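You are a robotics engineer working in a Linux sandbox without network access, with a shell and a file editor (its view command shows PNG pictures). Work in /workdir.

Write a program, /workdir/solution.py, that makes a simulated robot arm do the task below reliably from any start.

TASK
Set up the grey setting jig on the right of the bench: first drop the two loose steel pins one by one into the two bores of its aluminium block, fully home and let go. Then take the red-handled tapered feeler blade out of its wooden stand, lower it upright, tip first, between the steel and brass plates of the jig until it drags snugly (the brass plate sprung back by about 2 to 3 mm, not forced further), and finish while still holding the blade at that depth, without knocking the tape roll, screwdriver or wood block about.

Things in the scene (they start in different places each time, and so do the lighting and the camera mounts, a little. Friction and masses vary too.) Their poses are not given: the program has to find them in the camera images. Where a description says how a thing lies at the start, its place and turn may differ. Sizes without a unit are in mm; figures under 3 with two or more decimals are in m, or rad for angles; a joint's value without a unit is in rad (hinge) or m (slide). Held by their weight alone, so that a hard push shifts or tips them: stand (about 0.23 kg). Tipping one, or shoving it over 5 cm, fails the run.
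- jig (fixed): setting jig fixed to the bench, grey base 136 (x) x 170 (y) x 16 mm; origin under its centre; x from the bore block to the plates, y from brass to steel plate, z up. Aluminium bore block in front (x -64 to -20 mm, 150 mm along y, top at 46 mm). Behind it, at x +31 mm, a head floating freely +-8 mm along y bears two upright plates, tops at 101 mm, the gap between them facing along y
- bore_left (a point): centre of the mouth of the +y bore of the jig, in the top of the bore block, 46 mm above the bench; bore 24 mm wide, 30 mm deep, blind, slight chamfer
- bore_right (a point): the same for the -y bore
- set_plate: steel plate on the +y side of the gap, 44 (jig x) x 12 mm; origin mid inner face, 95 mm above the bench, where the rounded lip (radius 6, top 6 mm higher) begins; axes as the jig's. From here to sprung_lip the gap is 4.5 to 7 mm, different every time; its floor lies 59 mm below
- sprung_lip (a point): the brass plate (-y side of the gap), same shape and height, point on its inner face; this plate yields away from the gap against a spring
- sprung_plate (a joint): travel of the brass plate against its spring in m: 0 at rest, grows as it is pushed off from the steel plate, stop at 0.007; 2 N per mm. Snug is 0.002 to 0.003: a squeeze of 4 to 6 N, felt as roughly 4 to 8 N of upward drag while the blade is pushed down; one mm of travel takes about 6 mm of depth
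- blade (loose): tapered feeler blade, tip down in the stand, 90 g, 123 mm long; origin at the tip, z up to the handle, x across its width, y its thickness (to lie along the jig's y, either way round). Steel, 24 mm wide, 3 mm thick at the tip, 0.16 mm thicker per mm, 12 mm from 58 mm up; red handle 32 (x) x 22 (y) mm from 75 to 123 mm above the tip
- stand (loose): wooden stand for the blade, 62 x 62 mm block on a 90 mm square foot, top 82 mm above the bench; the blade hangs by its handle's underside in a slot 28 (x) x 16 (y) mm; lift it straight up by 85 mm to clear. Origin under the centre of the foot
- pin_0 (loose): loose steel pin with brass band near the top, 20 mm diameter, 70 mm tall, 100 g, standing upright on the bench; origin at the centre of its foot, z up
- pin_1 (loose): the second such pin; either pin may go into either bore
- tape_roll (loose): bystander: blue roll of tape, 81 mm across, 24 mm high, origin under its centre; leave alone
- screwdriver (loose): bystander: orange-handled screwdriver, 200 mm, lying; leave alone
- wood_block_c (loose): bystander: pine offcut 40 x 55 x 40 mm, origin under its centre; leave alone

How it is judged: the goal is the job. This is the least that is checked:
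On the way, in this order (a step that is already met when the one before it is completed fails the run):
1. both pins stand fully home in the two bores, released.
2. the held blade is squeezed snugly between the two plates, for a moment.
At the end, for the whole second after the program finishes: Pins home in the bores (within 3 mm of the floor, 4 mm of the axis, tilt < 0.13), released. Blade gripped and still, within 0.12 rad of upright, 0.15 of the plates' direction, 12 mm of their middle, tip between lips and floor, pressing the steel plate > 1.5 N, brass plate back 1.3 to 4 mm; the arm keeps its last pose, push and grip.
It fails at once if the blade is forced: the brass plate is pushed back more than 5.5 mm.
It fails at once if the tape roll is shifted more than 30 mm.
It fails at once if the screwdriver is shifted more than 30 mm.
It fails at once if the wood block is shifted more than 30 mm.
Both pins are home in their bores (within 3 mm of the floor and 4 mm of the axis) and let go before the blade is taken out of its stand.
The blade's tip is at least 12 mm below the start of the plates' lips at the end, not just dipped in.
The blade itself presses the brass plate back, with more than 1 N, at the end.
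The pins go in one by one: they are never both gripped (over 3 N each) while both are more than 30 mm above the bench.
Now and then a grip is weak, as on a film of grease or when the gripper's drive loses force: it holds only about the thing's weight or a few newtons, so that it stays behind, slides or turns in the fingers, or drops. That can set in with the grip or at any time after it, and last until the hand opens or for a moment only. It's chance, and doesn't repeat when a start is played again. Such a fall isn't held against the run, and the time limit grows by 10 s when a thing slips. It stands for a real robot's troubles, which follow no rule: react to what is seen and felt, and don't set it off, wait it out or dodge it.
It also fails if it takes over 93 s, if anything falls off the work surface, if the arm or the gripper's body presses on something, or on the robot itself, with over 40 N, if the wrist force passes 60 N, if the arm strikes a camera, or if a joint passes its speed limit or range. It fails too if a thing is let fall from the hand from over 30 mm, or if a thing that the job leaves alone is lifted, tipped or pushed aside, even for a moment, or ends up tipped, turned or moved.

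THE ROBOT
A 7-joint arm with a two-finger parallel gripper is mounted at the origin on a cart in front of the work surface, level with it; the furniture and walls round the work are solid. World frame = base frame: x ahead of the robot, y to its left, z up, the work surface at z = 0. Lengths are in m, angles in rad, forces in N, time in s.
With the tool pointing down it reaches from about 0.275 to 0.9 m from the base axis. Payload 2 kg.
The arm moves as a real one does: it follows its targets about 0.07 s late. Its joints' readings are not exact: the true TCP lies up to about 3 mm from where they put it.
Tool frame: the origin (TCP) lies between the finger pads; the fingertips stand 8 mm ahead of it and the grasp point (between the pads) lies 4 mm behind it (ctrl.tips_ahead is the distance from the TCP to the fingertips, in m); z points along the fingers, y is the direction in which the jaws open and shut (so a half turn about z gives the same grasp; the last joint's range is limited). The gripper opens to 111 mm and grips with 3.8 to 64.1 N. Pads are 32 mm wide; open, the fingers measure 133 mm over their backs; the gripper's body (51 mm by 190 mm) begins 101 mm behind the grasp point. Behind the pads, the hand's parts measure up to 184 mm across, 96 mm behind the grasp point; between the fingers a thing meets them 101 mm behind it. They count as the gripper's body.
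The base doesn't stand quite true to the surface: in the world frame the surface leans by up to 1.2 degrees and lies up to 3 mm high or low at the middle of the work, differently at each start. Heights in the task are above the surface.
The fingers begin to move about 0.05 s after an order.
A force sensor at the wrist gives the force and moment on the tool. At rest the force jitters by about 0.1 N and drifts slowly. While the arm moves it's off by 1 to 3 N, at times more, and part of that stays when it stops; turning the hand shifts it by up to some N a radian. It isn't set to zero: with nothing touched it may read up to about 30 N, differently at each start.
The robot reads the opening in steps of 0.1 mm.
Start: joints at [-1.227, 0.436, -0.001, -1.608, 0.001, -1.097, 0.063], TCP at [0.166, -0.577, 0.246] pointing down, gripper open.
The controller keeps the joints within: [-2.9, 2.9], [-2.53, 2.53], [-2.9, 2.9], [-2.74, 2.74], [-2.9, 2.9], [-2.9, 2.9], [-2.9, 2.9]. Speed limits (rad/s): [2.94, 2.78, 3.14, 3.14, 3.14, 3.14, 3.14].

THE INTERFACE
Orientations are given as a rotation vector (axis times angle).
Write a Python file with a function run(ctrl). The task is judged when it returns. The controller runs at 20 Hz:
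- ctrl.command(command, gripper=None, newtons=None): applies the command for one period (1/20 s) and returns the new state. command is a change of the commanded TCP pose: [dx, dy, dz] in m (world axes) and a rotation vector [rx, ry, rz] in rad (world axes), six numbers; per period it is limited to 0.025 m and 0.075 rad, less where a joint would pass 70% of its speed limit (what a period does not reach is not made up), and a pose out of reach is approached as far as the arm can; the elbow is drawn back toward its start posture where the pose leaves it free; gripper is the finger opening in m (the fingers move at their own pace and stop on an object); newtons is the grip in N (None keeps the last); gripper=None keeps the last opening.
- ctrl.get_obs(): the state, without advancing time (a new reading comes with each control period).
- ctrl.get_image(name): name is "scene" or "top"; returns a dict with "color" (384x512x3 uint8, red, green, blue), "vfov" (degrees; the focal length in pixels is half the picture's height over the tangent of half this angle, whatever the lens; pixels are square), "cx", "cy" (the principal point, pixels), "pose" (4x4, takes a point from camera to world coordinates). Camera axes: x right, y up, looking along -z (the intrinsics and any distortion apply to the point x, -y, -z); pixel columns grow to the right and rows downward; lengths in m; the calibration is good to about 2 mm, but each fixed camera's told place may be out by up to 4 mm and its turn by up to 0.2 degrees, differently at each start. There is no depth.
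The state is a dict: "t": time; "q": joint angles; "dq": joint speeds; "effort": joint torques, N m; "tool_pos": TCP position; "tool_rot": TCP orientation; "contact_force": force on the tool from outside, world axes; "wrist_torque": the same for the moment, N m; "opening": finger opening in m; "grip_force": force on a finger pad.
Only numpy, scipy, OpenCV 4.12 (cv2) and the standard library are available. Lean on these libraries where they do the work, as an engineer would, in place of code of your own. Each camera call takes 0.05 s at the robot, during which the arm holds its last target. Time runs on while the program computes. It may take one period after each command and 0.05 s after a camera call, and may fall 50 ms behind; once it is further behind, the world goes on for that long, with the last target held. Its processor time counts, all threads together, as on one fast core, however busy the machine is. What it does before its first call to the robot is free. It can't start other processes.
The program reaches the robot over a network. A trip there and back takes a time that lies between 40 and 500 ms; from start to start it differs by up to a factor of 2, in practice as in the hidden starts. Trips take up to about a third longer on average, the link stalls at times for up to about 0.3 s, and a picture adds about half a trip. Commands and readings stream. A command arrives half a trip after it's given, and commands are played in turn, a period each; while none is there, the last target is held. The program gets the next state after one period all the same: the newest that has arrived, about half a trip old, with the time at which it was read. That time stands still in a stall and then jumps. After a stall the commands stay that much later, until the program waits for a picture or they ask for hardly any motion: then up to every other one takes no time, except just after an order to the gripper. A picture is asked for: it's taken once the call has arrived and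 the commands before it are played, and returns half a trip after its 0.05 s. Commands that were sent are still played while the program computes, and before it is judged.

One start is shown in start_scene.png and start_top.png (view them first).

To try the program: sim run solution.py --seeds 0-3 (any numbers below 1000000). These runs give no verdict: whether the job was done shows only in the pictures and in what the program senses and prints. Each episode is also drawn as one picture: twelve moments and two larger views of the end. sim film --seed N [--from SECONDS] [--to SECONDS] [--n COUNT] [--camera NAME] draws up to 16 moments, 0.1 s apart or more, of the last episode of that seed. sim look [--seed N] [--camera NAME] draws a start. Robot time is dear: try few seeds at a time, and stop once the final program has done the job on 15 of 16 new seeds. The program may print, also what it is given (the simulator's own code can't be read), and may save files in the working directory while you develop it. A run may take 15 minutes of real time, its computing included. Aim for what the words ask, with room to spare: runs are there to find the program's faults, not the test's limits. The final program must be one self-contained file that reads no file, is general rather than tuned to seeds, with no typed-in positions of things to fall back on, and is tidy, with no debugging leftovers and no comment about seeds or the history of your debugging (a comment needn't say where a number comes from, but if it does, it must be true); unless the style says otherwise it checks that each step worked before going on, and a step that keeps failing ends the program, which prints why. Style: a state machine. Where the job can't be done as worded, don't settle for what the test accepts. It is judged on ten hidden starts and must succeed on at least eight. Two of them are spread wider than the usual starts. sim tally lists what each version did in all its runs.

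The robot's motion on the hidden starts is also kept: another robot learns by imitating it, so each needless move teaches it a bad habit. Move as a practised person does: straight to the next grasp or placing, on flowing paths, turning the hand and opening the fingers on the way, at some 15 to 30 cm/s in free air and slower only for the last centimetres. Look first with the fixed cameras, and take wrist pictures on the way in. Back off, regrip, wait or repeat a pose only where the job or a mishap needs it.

View /workdir/start_scene.png

View /workdir/start_top.png

```bash
cd /workdir; ls -la; sim --help; sim run --help; sim look --help; sim film --help; nproc; python3 -V
```

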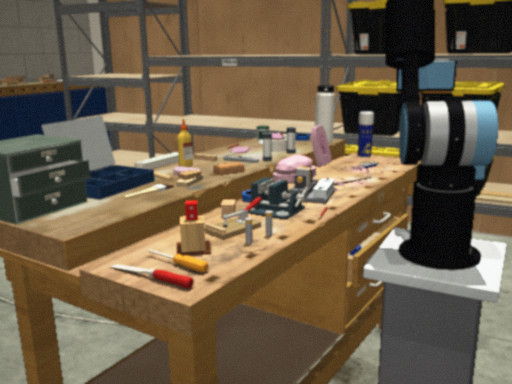

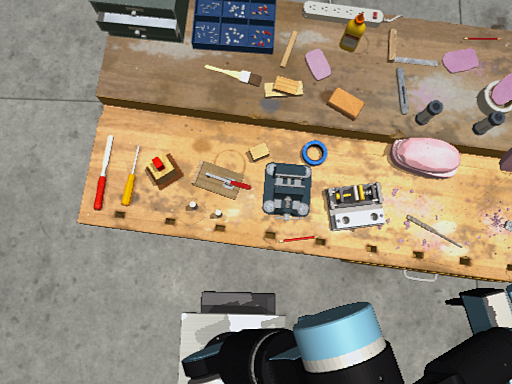

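```text
total 648
drwxr-xr-x  3 agent agent   4096 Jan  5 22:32 .
drwxr-xr-x 23 root  root    4096 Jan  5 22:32 ..
drwxr-xr-x  2 agent agent   4096 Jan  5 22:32 pics
-rw-r--r--  1 agent agent 334492 Jan  1  1970 start_scene.png
-rw-r--r--  1 agent agent 314995 Jan  1  1970 start_top.png
usage: sim [-h] {run,look,film,tally} ...

positional arguments:
  {run,look,film,tally}

options:
  -h, --help            show this help message and exit
usage: sim run [-h] [--seeds SEEDS] [--film] program

positional arguments:
  program

options:
  -h, --help     show this help message and exit
  --seeds SEEDS
  --film
usage: sim look [-h] [--seed SEED] [--camera CAMERA]

options:
  -h, --help       show this help message and exit
  --seed SEED
  --camera CAMERA
usage: sim film [-h] [--seed SEED] [--from START] [--to STOP] [--n N]
                [--camera CAMERA]

options:
  -h, --help       show this help message and exit
  --seed SEED
  --from START
  --to STOP
  --n N
  --camera CAMERA
4
Python 3.13.15
```

```bash
cd /workdir; sim look --seed 1; sim look --seed 2 --camera top; ls -la pics; python3 -c "import cv2,scipy,numpy;print(cv2.__version__,scipy.__version__,numpy.__version__)"; pip list 2>/dev/null
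```

```bash
cd /workdir; python3 -c "
import cv2
a=cv2.imread('start_top.png');print(a.shape)
cv2.imwrite('z1.png',cv2.resize(a[120:260,130:400],None,fx=5,fy=5,interpolation=cv2.INTER_CUBIC))
a=cv2.imread('start_scene.png')
cv2.imwrite('z2.png',cv2.resize(a[150:280,160:360],None,fx=7,fy=7,interpolation=cv2.INTER_CUBIC))
"
```

View /workdir/z1.png

View /workdir/z2.png

```text
picture: /workdir/pics/look_1.png
picture: /workdir/pics/look_2.png
total 640
drwxr-xr-x 2 agent agent   4096 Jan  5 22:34 .
drwxr-xr-x 3 agent agent   4096 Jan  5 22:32 ..
-rw-r--r-- 1 agent agent 328417 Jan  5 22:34 look_1.png
-rw-r--r-- 1 agent agent 311549 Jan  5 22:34 look_2.png
4.12.0 1.16.1 2.3.5
```

```text
(384, 512, 3)
```

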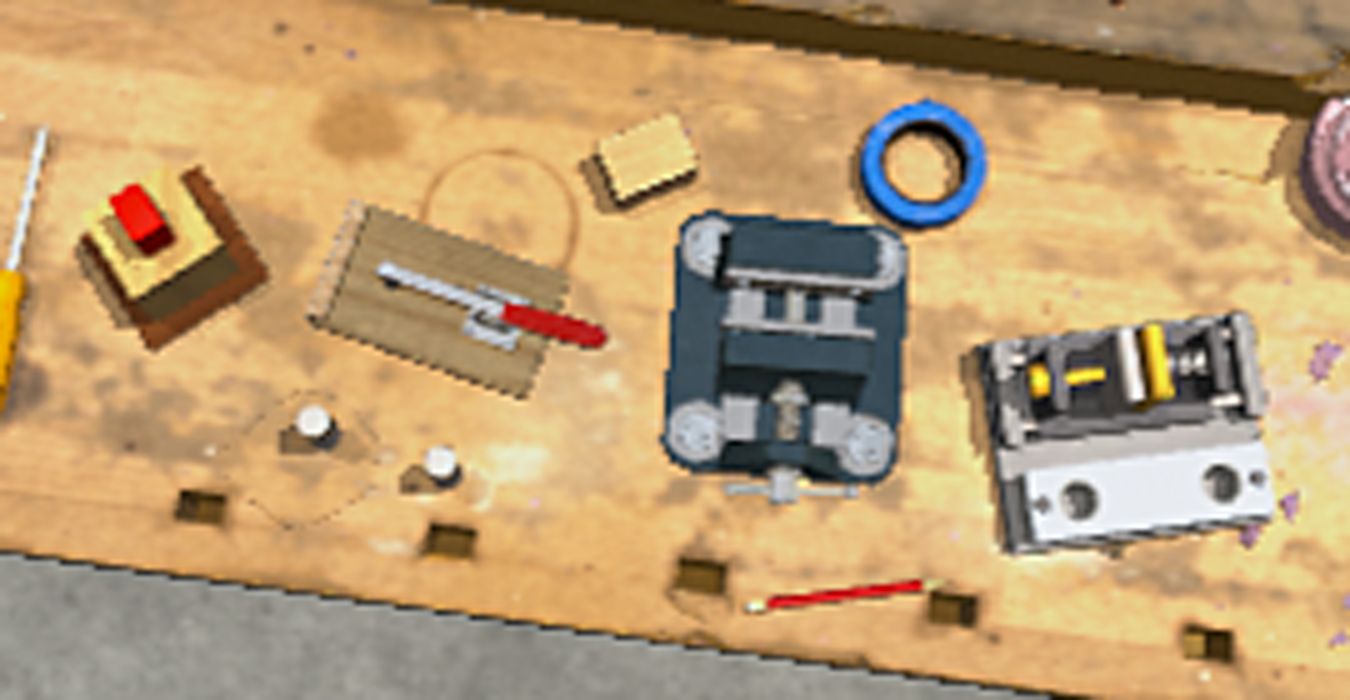

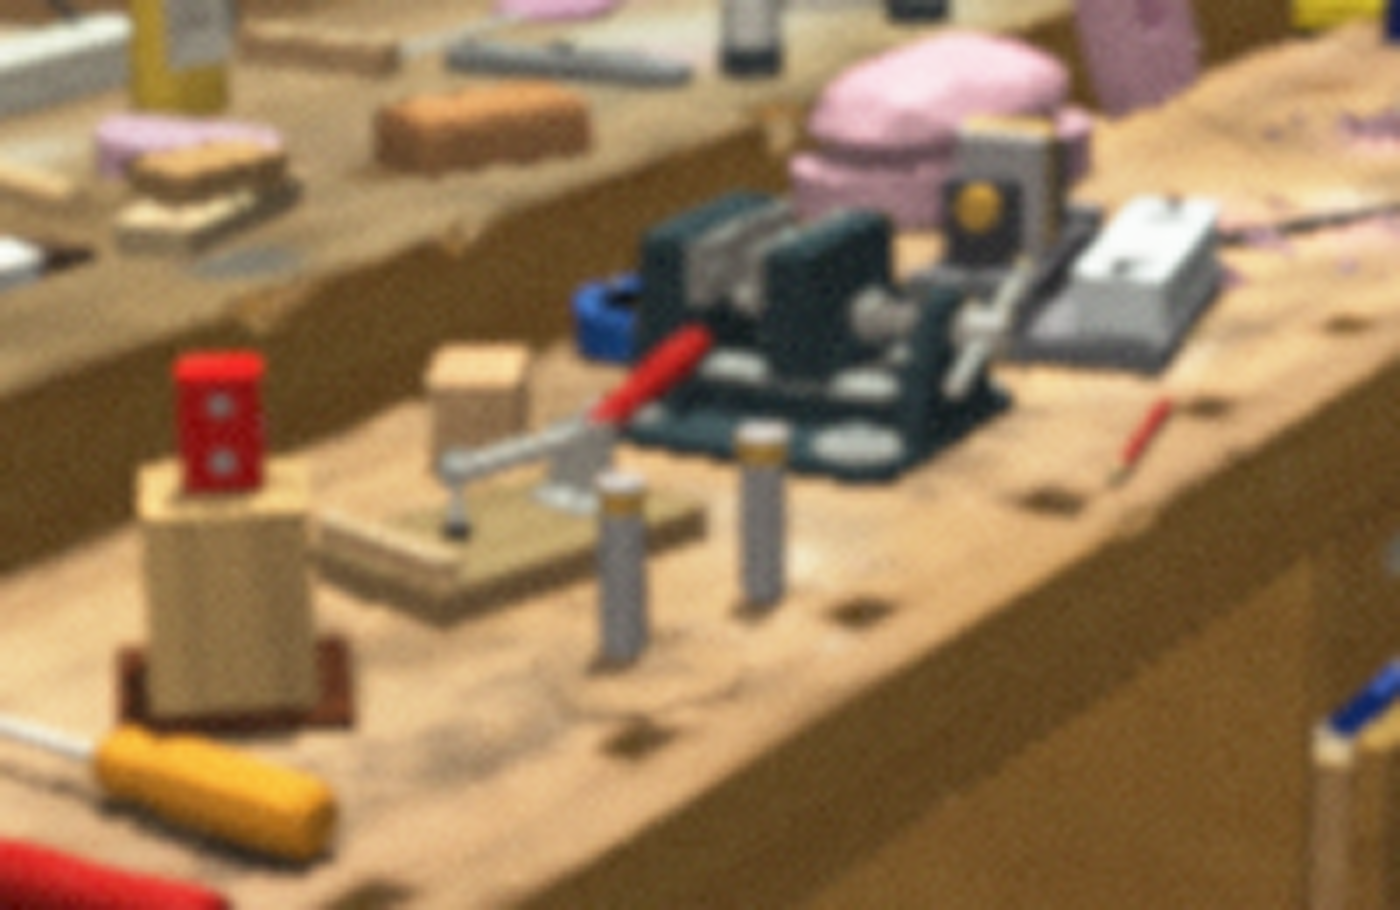

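```bash
cd /workdir; mkdir -p data; cat > cap.py <<'E'
import numpy as np, pickle, os, time
def run(ctrl):
    o=ctrl.get_obs()
    d={'obs':o}
    for n in ('top','scene'):
        d[n]=[ctrl.get_image(n) for _ in range(2)]
    k=len(os.listdir('/workdir/data'))
    import hashlib
    h=hashlib.md5(np.array(d['top'][0]['pose']).tobytes()).hexdigest()[:6]
    pickle.dump(d,open(f'/workdir/data/{h}.pkl','wb'))
    print('id',h,ctrl.get_obs()['t'], ctrl.tips_ahead,[a for a in dir(ctrl) if a[0]!='_'])
    np.set_printoptions(precision=4,suppress=True)
    print(o)
    for n in ('top','scene'):
        print({k:v for k,v in d[n][0].items() if k!='color'})
E
time sim run cap.py --seeds 0-3; ls data pics
```

```text
seed 0: ran (1.87 s)
  peaks (forces smoothed over 0.04 s; joint_speed as a share of its limit): {'wrist_N': 0.02, 'joint_speed': 0.0}
  printed:
    id 8b20b5 0.55 0.008 ['MotionError', 'command', 'get_image', 'get_obs', 'tips_ahead']
    {'t': 0.0, 'q': array([-1.2266,  0.437 , -0.0011, -1.6082,  0.0007, -1.0971,  0.063 ]), 'dq': array([-0.001 , -0.0004, -0.0009,  0.0001,  0.0008,  0.0012, -0.0001]), 'effort': array([ -0.2172, -38.6293,  -2.0647,  15.3359,  -0.728 ,   0.0361,
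             0.0037]), 'tool_pos': array([ 0.1658, -0.5766,  0.2461]), 'tool_rot': array([-2.5091,  1.8896,  0.0008]), 'contact_force': array([  7.0222,  13.762 , -23.0684]), 'wrist_torque': array([ 0.4718, -0.0218,  0.1289]), 'grip_force': 0.0, 'opening': 0.11114199999999999}
    {'vfov': 47.76209304700156, 'cx': 256.1286659037507, 'cy': 187.29850030970738, 'pose': array([[ 0.004 ,  0.9868, -0.1616,  0.3267],
           [-1.    ,  0.0026, -0.0093, -0.044 ],
           [-0.0087,  0.1616,  0.9868,  1.3835],
           [ 0.    ,  0.    ,  0.    ,  1.    ]])}
    {'vfov': 40.73023621267652, 'cx': 258.7767667993197, 'cy': 196.33679509442806, 'pose': array([[-0.9024,  0.0983, -0.4195, -0.1439],
           [-0.4299, -0.2702,  0.8615,  1.2729],
           [-0.0287,  0.9578,  0.2861,  0.523 ],
           [ 0.    ,  0.    ,  0.    ,  1.    ]])}
seed 1: ran (1.76 s)
  peaks (forces smoothed over 0.04 s; joint_speed as a share of its limit): {'wrist_N': 0.02, 'joint_speed': 0.0}
  printed:
    id 893317 0.4417 0.008 ['MotionError', 'command', 'get_image', 'get_obs', 'tips_ahead']
    {'t': 0.0, 'q': array([-1.2266,  0.4363, -0.0011, -1.6082,  0.0007, -1.0971,  0.063 ]), 'dq': array([-0.0008, -0.0001,  0.0009,  0.001 ,  0.0007,  0.0007,  0.0003]), 'effort': array([  0.5945, -44.52  ,  -1.7651,  15.2875,  -0.6685,   0.0241,
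             0.0036]), 'tool_pos': array([ 0.1658, -0.5766,  0.2465]), 'tool_rot': array([-2.5094,  1.8898, -0.    ]), 'contact_force': array([  2.1227, -12.9305,  -5.9434]), 'wrist_torque': array([ 0.0364, -0.0205,  0.0431]), 'grip_force': 0.0, 'opening': 0.11114199999999999}
    {'vfov': 47.76209304700156, 'cx': 256.1286659037507, 'cy': 187.29850030970738, 'pose': array([[-0.0191,  0.9925, -0.121 ,  0.3513],
           [-0.9998, -0.0181,  0.0091, -0.0386],
           [ 0.0068,  0.1212,  0.9926,  1.3807],
           [ 0.    ,  0.    ,  0.    ,  1.    ]])}
    {'vfov': 40.73023621267652, 'cx': 258.7767667993197, 'cy': 196.33679509442806, 'pose': array([[-0.8905,  0.1409, -0.4326, -0.1203],
           [-0.4548, -0.2511,  0.8545,  1.297 ],
           [ 0.0117,  0.9577,  0.2877,  0.5192],
           [ 0.    ,  0.    ,  0.    ,  1.    ]])}
seed 2: ran (1.76 s)
  peaks (forces smoothed over 0.04 s; joint_speed as a share of its limit): {'wrist_N': 0.02, 'joint_speed': 0.0}
  printed:
    id dc0405 0.4417 0.008 ['MotionError', 'command', 'get_image', 'get_obs', 'tips_ahead']
    {'t': 0.0, 'q': array([-1.2266,  0.4363, -0.0011, -1.6082,  0.0007, -1.0971,  0.063 ]), 'dq': array([ 0.0006,  0.0004,  0.0006, -0.0004,  0.0003,  0.0002,  0.0002]), 'effort': array([ -0.4125, -44.202 ,  -2.1353,  15.3575,  -0.7405,   0.0451,
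            -0.0006]), 'tool_pos': array([ 0.1658, -0.5766,  0.2465]), 'tool_rot': array([-2.5094,  1.8898, -0.0001]), 'contact_force': array([ -0.5227,  -5.0829, -19.7463]), 'wrist_torque': array([ 0.0921, -0.2979,  0.0731]), 'grip_force': 0.0, 'opening': 0.11114199999999999}
    {'vfov': 47.76209304700156, 'cx': 256.1286659037507, 'cy': 187.29850030970738, 'pose': array([[-0.0288,  0.9867, -0.1602,  0.308 ],
           [-0.9994, -0.0317, -0.0159, -0.0661],
           [-0.0208,  0.1596,  0.987 ,  1.4029],
           [ 0.    ,  0.    ,  0.    ,  1.    ]])}
    {'vfov': 40.73023621267652, 'cx': 258.7767667993197, 'cy': 196.33679509442806, 'pose': array([[-0.8936,  0.1274, -0.4304, -0.15  ],
           [-0.4488, -0.2653,  0.8533,  1.2695],
           [-0.0055,  0.9557,  0.2943,  0.5313],
           [ 0.    ,  0.    ,  0.    ,  1.    ]])}
seed 3: ran (1.8 s)
  peaks (forces smoothed over 0.04 s; joint_speed as a share of its limit): {'wrist_N': 0.02, 'joint_speed': 0.0}
  printed:
    id c46283 0.475 0.008 ['MotionError', 'command', 'get_image', 'get_obs', 'tips_ahead']
    {'t': 0.0, 'q': array([-1.2266,  0.437 , -0.0011, -1.609 ,  0.0007, -1.0971,  0.063 ]), 'dq': array([ 0.    ,  0.0006, -0.    , -0.0008, -0.0001, -0.0006,  0.0001]), 'effort': array([ -0.7795, -39.1399,  -2.4049,  13.8642,  -0.7697,   0.0004,
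             0.0045]), 'tool_pos': array([ 0.1657, -0.5762,  0.2458]), 'tool_rot': array([-2.5088,  1.8893,  0.0018]), 'contact_force': array([ 6.4382, -0.1382,  0.3819]), 'wrist_torque': array([-0.007 , -0.0853,  0.0487]), 'grip_force': 0.0, 'opening': 0.11114199999999999}
    {'vfov': 47.76209304700156, 'cx': 256.1286659037507, 'cy': 187.29850030970738, 'pose': array([[-0.0123,  0.9863, -0.1644,  0.3007],
           [-0.9999, -0.014 , -0.0094, -0.0552],
           [-0.0116,  0.1642,  0.9864,  1.393 ],
           [ 0.    ,  0.    ,  0.    ,  1.    ]])}
    {'vfov': 40.73023621267652, 'cx': 258.7767667993197, 'cy': 196.33679509442806, 'pose': array([[-0.8907,  0.1251, -0.4369, -0.1495],
           [-0.4545, -0.2415,  0.8574,  1.285 ],
           [ 0.0018,  0.9623,  0.272 ,  0.512 ],
           [ 0.    ,  0.    ,  0.    ,  1.    ]])}
4 run
data:
893317.pkl
8b20b5.pkl
c46283.pkl
dc0405.pkl

pics:
look_1.png
look_2.png

real	0m13.682s
user	0m0.037s
sys	0m0.014s
```

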